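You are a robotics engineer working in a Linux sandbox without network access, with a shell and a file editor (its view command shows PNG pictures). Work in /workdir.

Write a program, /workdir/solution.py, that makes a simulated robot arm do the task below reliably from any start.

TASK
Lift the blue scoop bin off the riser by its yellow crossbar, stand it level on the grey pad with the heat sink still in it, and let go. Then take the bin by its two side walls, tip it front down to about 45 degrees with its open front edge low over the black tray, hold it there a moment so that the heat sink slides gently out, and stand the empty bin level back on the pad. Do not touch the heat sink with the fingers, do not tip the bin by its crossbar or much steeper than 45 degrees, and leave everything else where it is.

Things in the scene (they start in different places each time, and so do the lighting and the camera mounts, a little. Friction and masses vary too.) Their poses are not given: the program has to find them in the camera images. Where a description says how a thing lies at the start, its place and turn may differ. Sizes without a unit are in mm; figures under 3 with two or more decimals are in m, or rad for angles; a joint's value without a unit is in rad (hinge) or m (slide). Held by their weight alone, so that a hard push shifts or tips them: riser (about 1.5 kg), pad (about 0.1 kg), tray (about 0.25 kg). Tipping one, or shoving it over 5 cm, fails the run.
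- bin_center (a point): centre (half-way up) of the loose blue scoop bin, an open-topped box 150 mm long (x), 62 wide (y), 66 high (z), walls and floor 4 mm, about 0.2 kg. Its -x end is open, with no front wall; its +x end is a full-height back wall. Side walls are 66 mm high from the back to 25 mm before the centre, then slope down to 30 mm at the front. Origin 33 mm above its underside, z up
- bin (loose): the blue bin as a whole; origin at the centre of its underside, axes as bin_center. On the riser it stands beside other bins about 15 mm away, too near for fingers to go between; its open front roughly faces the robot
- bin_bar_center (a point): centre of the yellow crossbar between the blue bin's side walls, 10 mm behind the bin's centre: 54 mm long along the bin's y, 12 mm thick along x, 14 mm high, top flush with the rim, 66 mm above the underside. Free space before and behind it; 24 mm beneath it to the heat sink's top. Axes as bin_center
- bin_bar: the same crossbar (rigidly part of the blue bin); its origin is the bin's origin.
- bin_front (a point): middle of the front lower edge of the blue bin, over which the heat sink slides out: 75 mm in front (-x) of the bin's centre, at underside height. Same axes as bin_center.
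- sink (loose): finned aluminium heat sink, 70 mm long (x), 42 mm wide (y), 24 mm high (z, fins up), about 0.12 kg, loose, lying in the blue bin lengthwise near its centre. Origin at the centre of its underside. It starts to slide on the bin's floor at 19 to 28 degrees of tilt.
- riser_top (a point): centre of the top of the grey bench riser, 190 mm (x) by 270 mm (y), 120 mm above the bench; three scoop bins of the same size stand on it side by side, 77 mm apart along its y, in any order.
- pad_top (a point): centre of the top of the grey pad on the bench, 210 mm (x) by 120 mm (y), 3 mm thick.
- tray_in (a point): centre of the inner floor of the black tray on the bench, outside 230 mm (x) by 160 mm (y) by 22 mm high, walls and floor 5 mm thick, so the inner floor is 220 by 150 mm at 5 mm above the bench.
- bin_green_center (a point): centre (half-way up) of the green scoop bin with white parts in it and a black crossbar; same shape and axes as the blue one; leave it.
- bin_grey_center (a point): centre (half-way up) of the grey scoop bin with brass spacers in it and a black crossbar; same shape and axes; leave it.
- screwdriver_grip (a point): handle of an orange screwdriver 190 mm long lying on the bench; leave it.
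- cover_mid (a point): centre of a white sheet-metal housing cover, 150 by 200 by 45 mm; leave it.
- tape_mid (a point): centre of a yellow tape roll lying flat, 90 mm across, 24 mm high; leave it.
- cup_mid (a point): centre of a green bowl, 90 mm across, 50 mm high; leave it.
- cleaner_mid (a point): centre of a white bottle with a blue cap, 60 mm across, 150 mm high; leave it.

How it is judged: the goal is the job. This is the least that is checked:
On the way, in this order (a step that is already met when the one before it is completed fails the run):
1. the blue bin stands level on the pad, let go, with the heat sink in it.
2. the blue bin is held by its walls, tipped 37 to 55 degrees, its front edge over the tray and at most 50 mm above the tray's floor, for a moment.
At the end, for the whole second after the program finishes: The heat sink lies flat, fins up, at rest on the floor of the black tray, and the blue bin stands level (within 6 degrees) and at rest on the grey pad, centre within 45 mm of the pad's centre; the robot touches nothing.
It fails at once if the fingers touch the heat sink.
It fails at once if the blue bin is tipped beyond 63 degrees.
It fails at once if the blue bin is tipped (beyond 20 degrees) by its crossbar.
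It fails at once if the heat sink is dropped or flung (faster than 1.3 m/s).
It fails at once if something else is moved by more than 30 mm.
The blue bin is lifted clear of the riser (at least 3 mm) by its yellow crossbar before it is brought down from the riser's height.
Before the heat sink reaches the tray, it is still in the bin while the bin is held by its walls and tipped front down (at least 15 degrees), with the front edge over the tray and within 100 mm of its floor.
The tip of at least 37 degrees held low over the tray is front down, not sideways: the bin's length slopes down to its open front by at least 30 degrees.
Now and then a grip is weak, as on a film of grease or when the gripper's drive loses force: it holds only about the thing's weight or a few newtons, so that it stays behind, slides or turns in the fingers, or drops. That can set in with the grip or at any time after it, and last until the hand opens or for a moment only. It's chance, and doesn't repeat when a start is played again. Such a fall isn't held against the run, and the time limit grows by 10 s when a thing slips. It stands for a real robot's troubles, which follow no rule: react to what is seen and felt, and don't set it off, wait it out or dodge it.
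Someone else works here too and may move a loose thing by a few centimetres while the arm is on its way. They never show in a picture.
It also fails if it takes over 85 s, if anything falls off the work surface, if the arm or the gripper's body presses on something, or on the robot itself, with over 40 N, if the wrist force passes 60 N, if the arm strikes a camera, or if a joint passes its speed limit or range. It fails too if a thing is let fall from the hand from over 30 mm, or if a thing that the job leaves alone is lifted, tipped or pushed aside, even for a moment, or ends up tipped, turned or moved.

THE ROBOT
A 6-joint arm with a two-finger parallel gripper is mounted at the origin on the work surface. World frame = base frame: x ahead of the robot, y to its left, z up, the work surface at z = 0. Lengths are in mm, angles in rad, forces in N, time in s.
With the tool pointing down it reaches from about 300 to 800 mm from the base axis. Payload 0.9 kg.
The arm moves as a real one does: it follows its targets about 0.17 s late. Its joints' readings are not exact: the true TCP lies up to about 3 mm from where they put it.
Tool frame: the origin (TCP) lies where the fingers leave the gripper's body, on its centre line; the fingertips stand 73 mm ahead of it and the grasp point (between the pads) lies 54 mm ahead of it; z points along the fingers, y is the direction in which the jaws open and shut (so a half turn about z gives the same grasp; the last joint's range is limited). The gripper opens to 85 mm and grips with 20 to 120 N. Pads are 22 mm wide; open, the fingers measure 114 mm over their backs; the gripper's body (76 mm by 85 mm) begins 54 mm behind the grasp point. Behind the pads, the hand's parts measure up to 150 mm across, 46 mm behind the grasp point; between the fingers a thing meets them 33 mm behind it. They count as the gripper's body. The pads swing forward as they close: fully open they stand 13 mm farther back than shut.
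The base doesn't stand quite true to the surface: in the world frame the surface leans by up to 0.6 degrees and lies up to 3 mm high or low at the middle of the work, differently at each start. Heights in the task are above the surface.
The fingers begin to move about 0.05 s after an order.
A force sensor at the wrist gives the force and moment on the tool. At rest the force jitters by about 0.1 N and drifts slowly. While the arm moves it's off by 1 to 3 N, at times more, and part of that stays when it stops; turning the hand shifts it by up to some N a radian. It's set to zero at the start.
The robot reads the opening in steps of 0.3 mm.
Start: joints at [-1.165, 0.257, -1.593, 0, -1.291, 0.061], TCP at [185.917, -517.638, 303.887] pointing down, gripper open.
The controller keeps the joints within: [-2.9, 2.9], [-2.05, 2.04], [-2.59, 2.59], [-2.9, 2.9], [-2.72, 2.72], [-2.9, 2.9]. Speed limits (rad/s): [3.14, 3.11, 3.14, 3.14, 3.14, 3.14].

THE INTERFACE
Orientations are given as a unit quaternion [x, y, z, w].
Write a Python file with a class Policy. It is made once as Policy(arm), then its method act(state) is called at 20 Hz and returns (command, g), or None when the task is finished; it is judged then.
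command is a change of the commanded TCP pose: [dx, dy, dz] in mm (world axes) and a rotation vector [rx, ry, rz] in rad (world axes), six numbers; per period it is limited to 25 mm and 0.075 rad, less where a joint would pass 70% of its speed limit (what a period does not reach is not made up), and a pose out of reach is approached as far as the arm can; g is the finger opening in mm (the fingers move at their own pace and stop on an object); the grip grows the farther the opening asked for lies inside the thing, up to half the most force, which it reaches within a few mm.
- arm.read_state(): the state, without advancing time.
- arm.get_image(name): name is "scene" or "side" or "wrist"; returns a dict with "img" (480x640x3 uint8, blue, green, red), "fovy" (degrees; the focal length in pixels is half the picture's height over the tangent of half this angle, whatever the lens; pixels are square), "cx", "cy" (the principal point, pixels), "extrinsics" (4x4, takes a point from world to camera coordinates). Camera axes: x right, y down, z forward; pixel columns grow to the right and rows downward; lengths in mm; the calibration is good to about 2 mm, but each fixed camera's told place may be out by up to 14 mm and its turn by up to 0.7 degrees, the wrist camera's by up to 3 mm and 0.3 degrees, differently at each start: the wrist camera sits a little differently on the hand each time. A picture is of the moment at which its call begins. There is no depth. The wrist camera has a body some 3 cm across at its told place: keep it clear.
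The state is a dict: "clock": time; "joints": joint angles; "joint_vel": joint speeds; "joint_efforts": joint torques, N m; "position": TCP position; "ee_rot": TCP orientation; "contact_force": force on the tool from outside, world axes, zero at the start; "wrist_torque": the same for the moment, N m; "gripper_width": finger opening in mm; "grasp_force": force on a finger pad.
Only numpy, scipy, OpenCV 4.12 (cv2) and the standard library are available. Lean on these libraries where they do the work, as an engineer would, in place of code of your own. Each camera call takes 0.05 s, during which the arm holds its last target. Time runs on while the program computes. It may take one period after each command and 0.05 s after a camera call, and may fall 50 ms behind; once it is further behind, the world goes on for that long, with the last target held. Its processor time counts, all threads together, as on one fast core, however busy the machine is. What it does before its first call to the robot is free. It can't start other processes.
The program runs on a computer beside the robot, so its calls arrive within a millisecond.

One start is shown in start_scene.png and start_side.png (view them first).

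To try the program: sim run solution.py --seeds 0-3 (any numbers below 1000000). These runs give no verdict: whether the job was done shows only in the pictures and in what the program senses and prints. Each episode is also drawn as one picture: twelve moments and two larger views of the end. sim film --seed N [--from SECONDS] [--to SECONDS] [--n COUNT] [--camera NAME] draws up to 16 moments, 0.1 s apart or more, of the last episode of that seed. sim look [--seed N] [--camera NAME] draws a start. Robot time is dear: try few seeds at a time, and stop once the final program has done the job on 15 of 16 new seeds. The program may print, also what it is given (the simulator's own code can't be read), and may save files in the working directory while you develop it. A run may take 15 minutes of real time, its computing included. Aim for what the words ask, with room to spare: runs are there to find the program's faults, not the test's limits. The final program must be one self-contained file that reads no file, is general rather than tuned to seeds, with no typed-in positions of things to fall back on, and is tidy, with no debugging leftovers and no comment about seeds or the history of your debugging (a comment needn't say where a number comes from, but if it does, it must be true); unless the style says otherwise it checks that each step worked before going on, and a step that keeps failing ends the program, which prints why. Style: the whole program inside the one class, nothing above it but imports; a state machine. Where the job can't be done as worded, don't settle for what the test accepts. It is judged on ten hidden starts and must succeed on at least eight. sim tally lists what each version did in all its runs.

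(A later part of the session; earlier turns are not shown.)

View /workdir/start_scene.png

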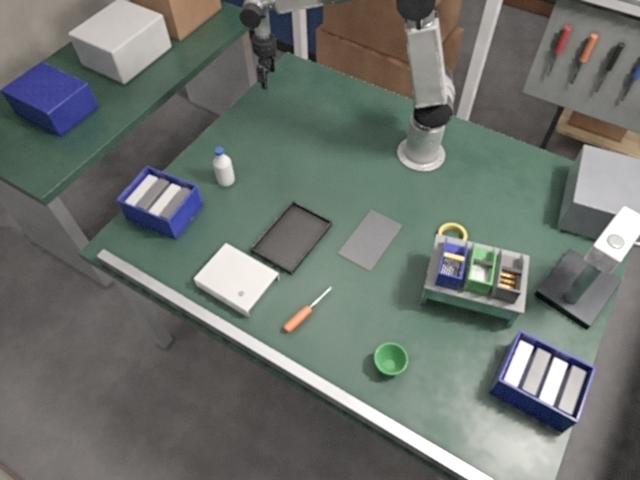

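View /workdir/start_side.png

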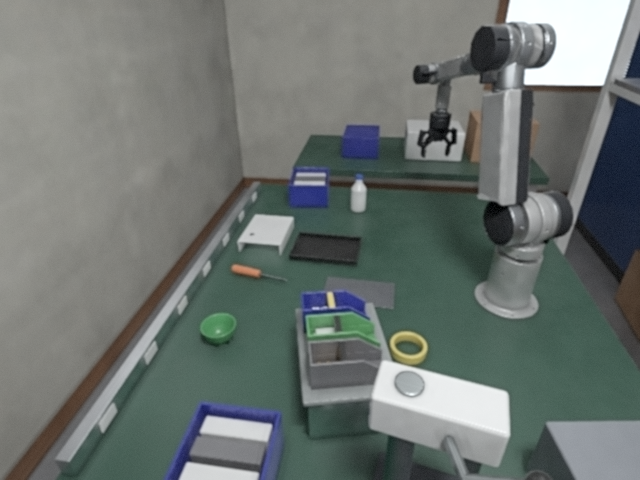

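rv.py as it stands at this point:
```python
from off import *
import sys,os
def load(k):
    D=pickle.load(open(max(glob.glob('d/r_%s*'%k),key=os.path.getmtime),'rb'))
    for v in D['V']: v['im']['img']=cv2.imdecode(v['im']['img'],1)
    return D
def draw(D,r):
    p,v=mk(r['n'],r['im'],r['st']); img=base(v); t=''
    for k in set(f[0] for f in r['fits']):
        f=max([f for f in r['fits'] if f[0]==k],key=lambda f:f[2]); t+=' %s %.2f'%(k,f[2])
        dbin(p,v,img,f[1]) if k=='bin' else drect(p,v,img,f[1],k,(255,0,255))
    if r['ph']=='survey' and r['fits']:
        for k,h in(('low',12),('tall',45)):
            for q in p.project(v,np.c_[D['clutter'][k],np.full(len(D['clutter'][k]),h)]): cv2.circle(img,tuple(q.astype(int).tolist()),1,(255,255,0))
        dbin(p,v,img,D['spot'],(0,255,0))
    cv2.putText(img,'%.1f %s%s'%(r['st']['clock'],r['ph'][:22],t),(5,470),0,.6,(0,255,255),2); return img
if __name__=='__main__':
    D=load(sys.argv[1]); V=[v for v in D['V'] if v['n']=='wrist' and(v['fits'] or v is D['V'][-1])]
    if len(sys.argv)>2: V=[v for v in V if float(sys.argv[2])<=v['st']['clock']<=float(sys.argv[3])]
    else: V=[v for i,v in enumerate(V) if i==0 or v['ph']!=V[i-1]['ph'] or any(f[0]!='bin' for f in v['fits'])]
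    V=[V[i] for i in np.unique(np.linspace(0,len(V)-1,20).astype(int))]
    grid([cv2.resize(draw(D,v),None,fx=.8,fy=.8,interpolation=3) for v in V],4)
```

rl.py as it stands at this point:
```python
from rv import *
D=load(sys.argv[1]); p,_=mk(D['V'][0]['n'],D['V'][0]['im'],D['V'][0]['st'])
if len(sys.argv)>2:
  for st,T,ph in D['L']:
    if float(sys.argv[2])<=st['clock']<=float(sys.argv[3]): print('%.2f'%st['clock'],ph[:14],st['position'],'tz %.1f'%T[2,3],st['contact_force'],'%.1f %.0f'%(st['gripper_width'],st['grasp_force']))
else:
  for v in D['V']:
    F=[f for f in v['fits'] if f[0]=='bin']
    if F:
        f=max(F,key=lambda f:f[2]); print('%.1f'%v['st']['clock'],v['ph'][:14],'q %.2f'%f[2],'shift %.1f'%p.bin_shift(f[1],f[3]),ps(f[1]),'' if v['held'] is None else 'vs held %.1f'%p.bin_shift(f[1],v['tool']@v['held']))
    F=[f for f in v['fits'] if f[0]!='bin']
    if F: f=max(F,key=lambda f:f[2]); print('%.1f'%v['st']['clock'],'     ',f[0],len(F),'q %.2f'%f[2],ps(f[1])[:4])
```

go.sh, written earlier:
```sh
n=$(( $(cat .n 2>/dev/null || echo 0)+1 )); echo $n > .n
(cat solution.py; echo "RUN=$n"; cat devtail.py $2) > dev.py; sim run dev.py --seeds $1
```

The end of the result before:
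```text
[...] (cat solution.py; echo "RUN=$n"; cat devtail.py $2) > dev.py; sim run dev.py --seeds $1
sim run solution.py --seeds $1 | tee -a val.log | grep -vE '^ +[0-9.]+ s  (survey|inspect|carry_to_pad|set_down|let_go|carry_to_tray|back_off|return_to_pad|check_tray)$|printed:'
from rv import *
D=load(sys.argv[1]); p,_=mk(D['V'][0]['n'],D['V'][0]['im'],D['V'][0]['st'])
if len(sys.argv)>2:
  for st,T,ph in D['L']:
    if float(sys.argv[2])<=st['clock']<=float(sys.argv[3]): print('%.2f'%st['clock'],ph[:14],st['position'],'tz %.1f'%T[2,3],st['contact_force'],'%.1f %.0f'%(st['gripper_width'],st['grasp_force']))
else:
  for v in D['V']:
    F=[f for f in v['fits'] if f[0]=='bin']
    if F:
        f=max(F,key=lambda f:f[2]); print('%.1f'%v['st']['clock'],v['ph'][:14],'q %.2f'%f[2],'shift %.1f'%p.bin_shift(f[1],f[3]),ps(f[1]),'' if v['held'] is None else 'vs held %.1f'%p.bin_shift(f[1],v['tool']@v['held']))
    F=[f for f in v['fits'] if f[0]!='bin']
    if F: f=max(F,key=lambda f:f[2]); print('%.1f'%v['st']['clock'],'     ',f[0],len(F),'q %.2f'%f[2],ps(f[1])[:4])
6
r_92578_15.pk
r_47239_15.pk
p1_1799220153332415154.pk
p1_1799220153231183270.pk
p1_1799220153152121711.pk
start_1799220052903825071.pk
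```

```bash
cd /workdir && python3 rv.py 47239 && python3 rl.py 47239 | head -30; sim tally | tail -8
```

View /workdir/m.png

```text
2.9       tray 1 q 1.00 [ 504.76 -127.8    15.26   -2.68]
5.3       pad 1 q 1.00 [471.14  57.9    1.21 -10.34]
7.7 inspect q 1.00 shift 120.3 [523.02 273.2  119.36 -12.25  -0.55   0.45] 
7.7       riser 3 q 0.81 [537.93 348.56 119.66 -12.36]
9.1 grip_crossbar q 0.80 shift 1.3 [523.   272.98 118.67 -12.3   -0.25   0.65] 
9.3 grip_crossbar q 0.81 shift 0.4 [523.19 273.3  118.69 -12.26  -0.37   1.  ] 
9.7 grip_crossbar q 0.79 shift 0.3 [523.11 273.22 118.56 -12.27  -0.3    0.87] 
9.9 grip_crossbar q 0.95 shift 1.0 [522.74 271.98 118.78 -12.38  -0.24   0.08] 
10.2 grip_crossbar q 0.98 shift 1.0 [523.09 273.46 118.14 -12.21  -0.2    1.19] 
11.1 grip_crossbar q 0.89 shift 3.3 [525.2  274.59 118.62 -12.42  -0.29   2.48] 
11.8 carry_to_pad q 0.89 shift 3.1 [523.59 270.91 128.9  -12.53  -0.22  -0.26] vs held 3.1
14.7 set_down q 0.98 shift 1.4 [472.39  59.91  39.88 -10.3   -0.11   1.12] vs held 1.4
14.8       pad 9 q 0.42 [470.63  56.04  -0.78 -10.08]
21.0 inspect q 1.00 shift 2.2 [471.47  60.39   1.14 -10.38  -0.33   0.65] 
21.0       pad 9 q 1.00 [470.47  57.71   0.11 -10.33]
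22.5 grip_walls q 0.90 shift 2.5 [470.36  59.58  -1.   -10.43  -0.28   0.14] 
22.8 grip_walls q 0.90 shift 0.1 [470.42  59.54  -1.   -10.41  -0.32   0.12] 
23.1 grip_walls q 0.91 shift 0.1 [470.32  59.68  -1.01 -10.43  -0.29   0.22] 
23.4 grip_walls q 0.88 shift 0.4 [470.2   59.58  -1.21 -10.42  -0.38   0.13] 
23.7 grip_walls q 0.87 shift 0.4 [470.09  59.62  -1.04 -10.44  -0.37   0.17] 
24.4 grip_walls q 0.84 shift 1.4 [470.33  60.95  -1.11 -10.47  -0.44   0.15] 
25.1 carry_to_tray q 0.84 shift 0.2 [468.17  60.96   8.84 -10.56  -0.23   0.12] vs held 0.2
27.0 carry_to_tray q 0.84 shift 0.5 [ 523.76 -127.64   53.78   -2.75   -0.14    0.02] vs held 0.5
27.1       tray 9 q 0.49 [ 500.31 -128.49   16.8    -2.27]
28.3 carry_to_tray q 0.81 shift 0.4 [ 611.26 -134.55   51.41   -2.81    0.12   -0.09] vs held 0.4
28.6 pour q 0.76 shift 0.3 [ 612.21 -132.02   50.89   -2.68   -0.26    0.05] vs held 0.3
28.9 pour q 0.78 shift 0.3 [ 612.29 -130.9    51.66   -2.65   -2.26    0.05] vs held 0.3
29.2 pour q 0.83 shift 0.2 [ 612.24 -129.72   51.57   -2.57   -5.7     0.02] vs held 0.2
29.5 pour q 0.84 shift 0.4 [ 611.38 -129.74   46.4    -2.57  -10.51    0.04] vs held 0.4
29.8 pour q 0.84 shift 0.4 [ 609.49 -129.58   39.86   -2.61  -16.18    0.08] vs held 0.4
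version 12, dev.py: 1 runs, on seeds 105; peak wrist force 22 N, highest fall 32 mm, largest shift of a thing to be left alone 0 mm
version 13, dev.py: 1 runs, on seeds 106; peak wrist force 61 N, highest fall 59 mm, largest shift of a thing to be left alone 0 mm
version 14, dev.py: 1 runs, on seeds 106; peak wrist force 8 N, highest fall 92 mm, largest shift of a thing to be left alone 0 mm
version 15, dev.py: 1 runs, on seeds 104; peak wrist force 24 N, highest fall 7 mm, largest shift of a thing to be left alone 2 mm
version 16, dev.py: 1 runs, on seeds 104; peak wrist force 24 N, highest fall 7 mm, largest shift of a thing to be left alone 0 mm
version 17, solution.py: 8 runs, on seeds 200-207; peak wrist force 24 N, highest fall 3 mm, largest shift of a thing to be left alone 20 mm
version 18, dev.py: 2 runs, on seeds 201,206; peak wrist force 24 N, highest fall 3 mm, largest shift of a thing to be left alone 20 mm
version 19, solution.py as it stands: 16 runs, on seeds 300-315; peak wrist force 25 N, highest fall 3 mm, largest shift of a thing to be left alone 0 mm
```

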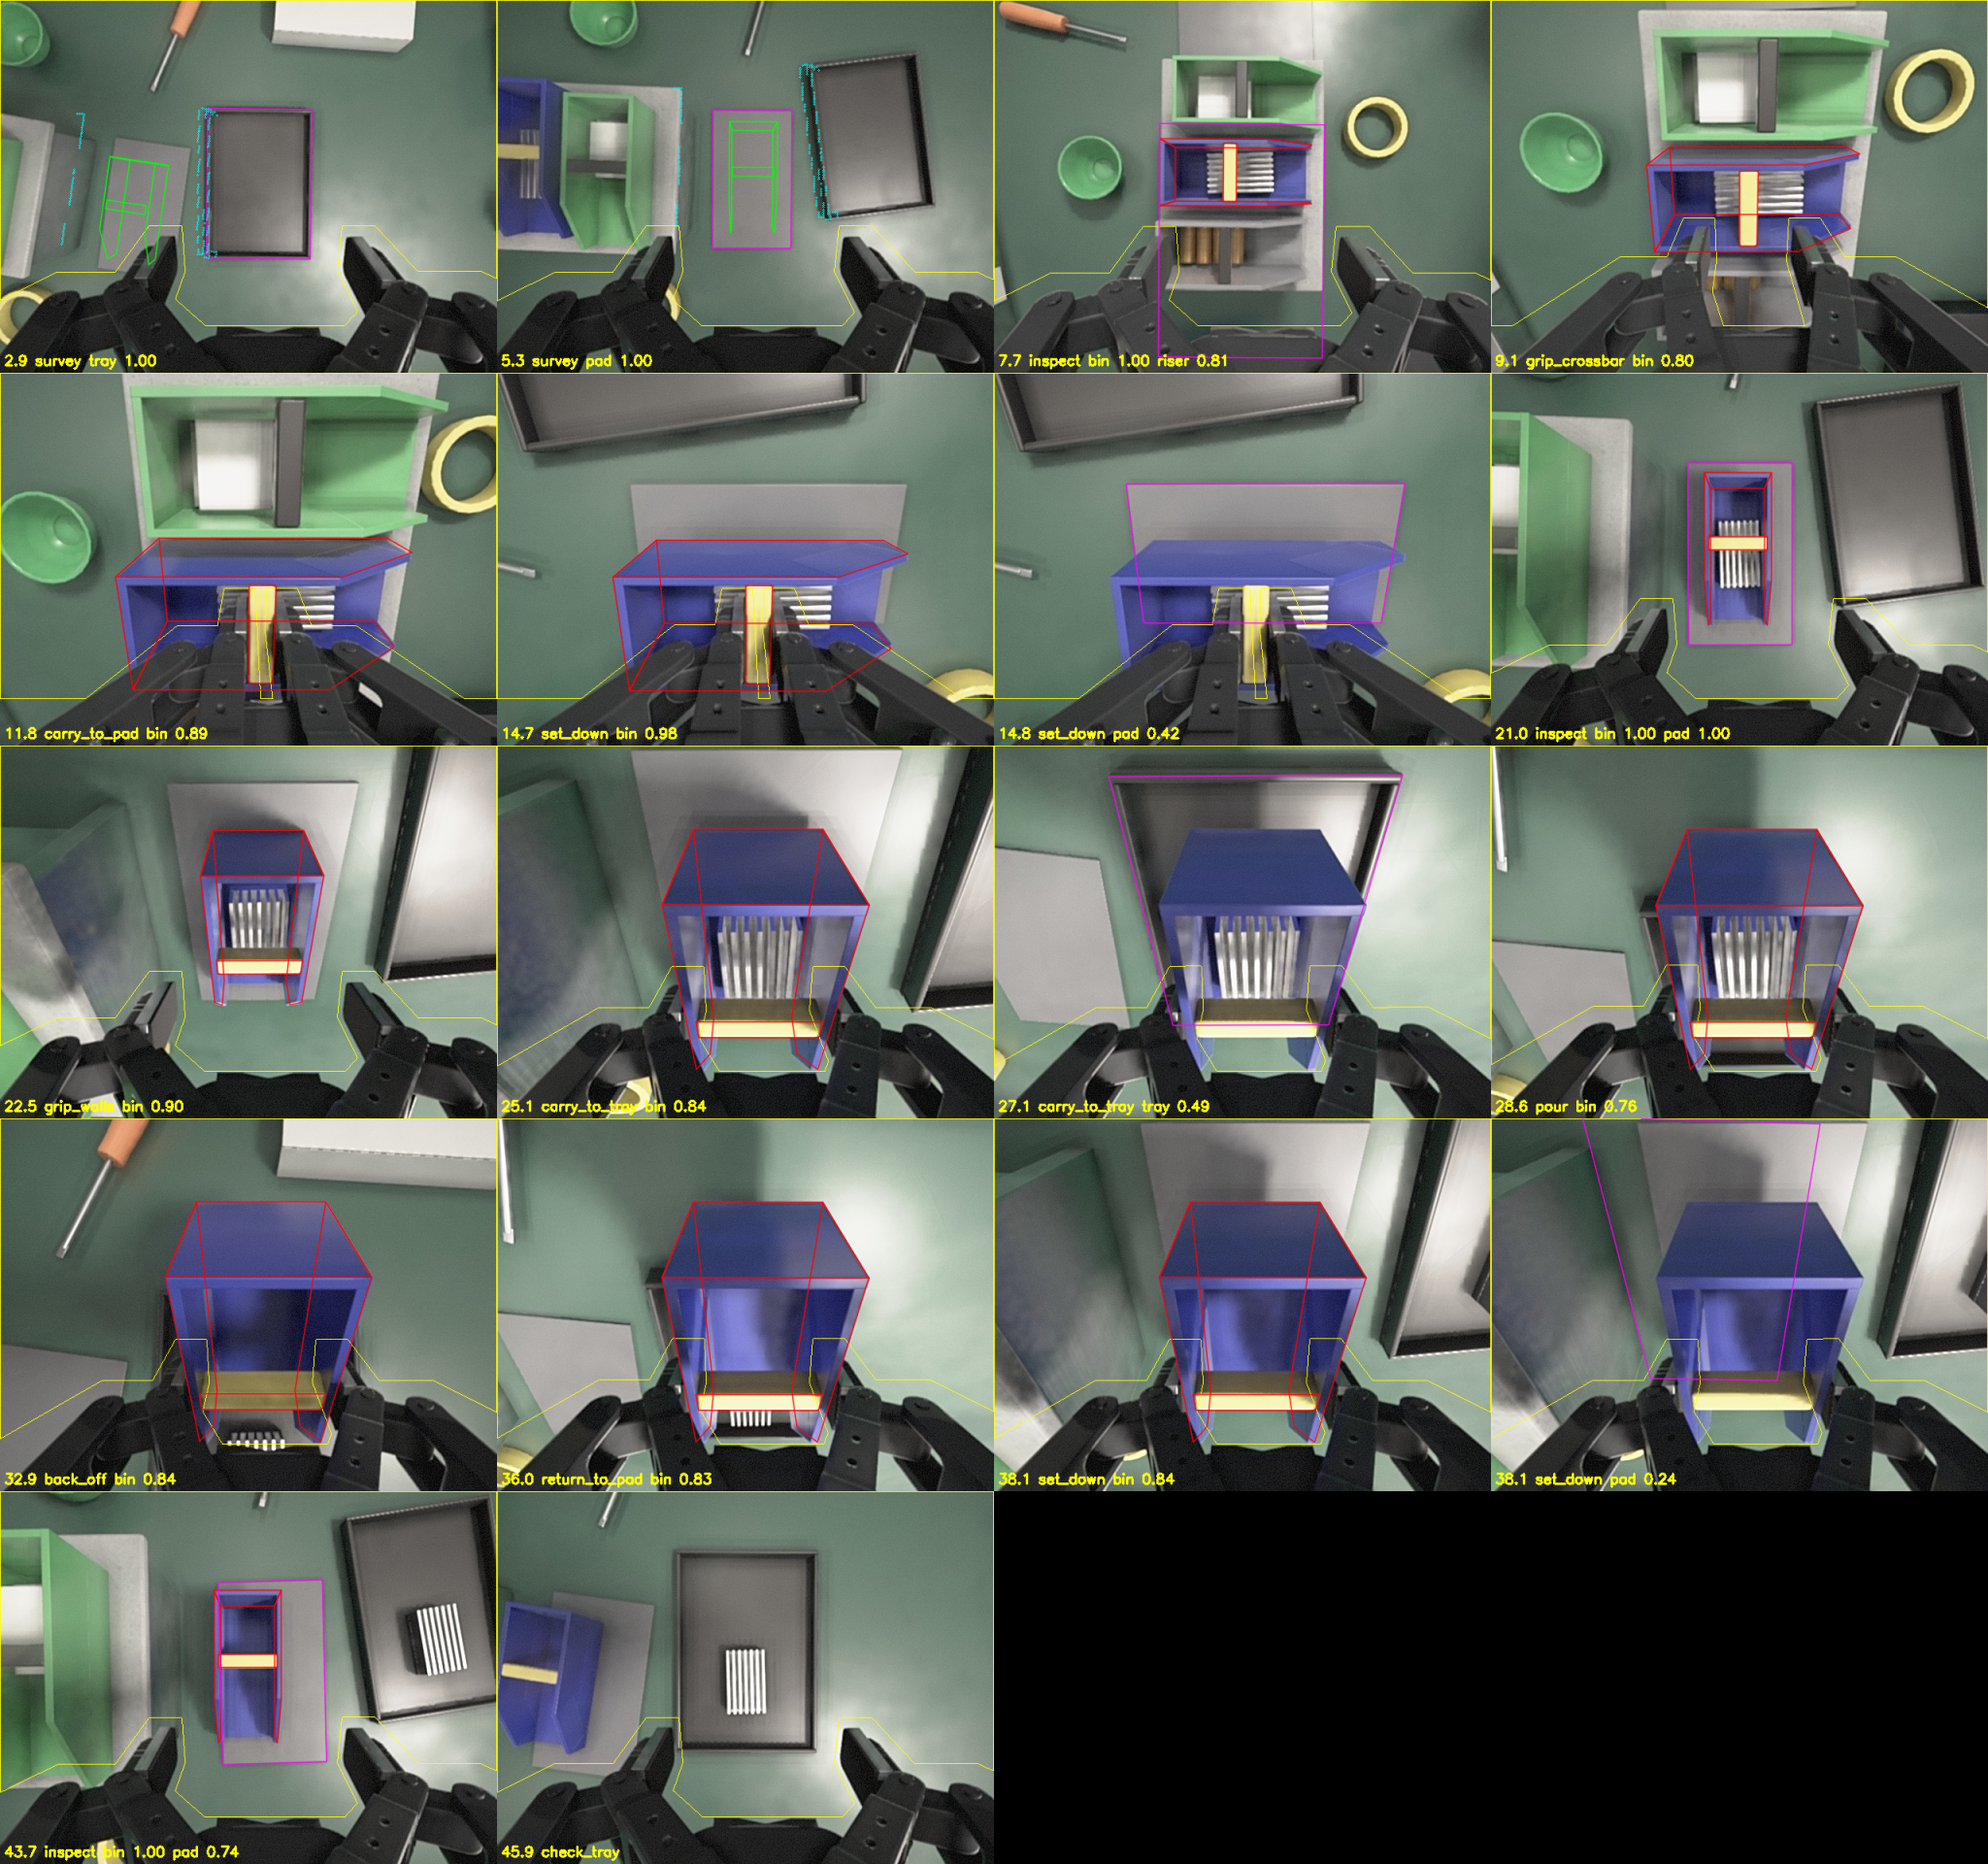

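```bash
cd /workdir && cat > inj_stop.py <<'E'
_Q=Policy
class Policy(_Q):
    def grip_crossbar(s):
        return
        yield
E
bash go.sh 320-343 inj_stop.py 2>&1 | grep -E 'rec|giving|seed|Trace' | tr '\n' ' ' | cut -c1-3000; ls d | wc -l
```

```text
seed 320: ran (9.71 s, 2.06 s of it while the program computed)     rec r_20804_16 seed 321: ran (9.17 s, 1.92 s of it while the program computed)     rec r_14224_16 seed 322: ran (9.22 s, 1.82 s of it while the program computed)     rec r_20441_16 seed 323: ran (9.4 s, 1.9 s of it while the program computed)     rec r_13446_16 seed 324: ran (9.7 s, 1.9 s of it while the program computed)     rec r_462_16 seed 325: ran (10.02 s, 1.88 s of it while the program computed)     rec r_25011_16 seed 326: ran (9.21 s, 1.66 s of it while the program computed)     rec r_30101_16 seed 327: ran (8.62 s, 1.38 s of it while the program computed)     rec r_2701_16 seed 328: ran (9.19 s, 1.34 s of it while the program computed)     rec r_94658_16 seed 329: ran (9.02 s, 1.67 s of it while the program computed)     rec r_12540_16 seed 330: ran (9.65 s, 1.65 s of it while the program computed)     rec r_20482_16 seed 331: ran (9.15 s, 1.65 s of it while the program computed)     rec r_6912_16 seed 332: ran (10.69 s, 1.64 s of it while the program computed)     rec r_30612_16 seed 333: ran (9.32 s, 1.52 s of it while the program computed)     rec r_26768_16 seed 334: ran (8.44 s, 1.64 s of it while the program computed)     rec r_15873_16 seed 335: ran (8.58 s, 1.43 s of it while the program computed)     rec r_1019_16 seed 336: ran (10.33 s, 1.63 s of it while the program computed)     rec r_1157_16 seed 337: ran (9.42 s, 1.52 s of it while the program computed)     rec r_99513_16 seed 338: ran (9.28 s, 1.33 s of it while the program computed)     rec r_4877_16 seed 339: ran (9.25 s, 1.45 s of it while the program computed)     rec r_4318_16 seed 340: ran (8.94 s, 1.54 s of it while the program computed)     rec r_31636_16 seed 341: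 ran (8.88 s, 1.83 s of it while the program computed)     rec r_97161_16 seed 342: ran (9.77 s, 1.77 s of it while the program computed)     rec r_99340_16 seed 343: ran (9.14 s, 1.64 s of it while the program computed)     rec r_16373_16 seed 320 drawn, picture: /workdir/pics/film_74_320.png seed 321 drawn, picture: /workdir/pics/film_74_321.png seed 322 drawn, picture: /workdir/pics/film_74_322.png seed 323 drawn, picture: /workdir/pics/film_74_323.png seed 324 drawn, picture: /workdir/pics/film_74_324.png seed 325 drawn, picture: /workdir/pics/film_74_325.png seed 326 drawn, picture: /workdir/pics/film_74_326.png seed 327 drawn, picture: /workdir/pics/film_74_327.png seed 328 drawn, picture: /workdir/pics/film_74_328.png seed 329 drawn, picture: /workdir/pics/film_74_329.png seed 330 drawn, picture: /workdir/pics/film_74_330.png seed 331 drawn, picture: /workdir/pics/film_74_331.png seed 332 drawn, picture: /workdir/pics/film_74_332.png seed 333 drawn, picture: /workdir/pics/film_74_333.png seed 334 drawn, picture: /workdir/pics/film_74_334.png seed 335 drawn, picture: /workdir/pics/film_74_335.png seed 336 drawn, picture: /workdir/pics/film_74_336.png seed 337 drawn, picture: /workdir/pics/film_74_337.png seed 338 drawn, picture: /w
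30
```

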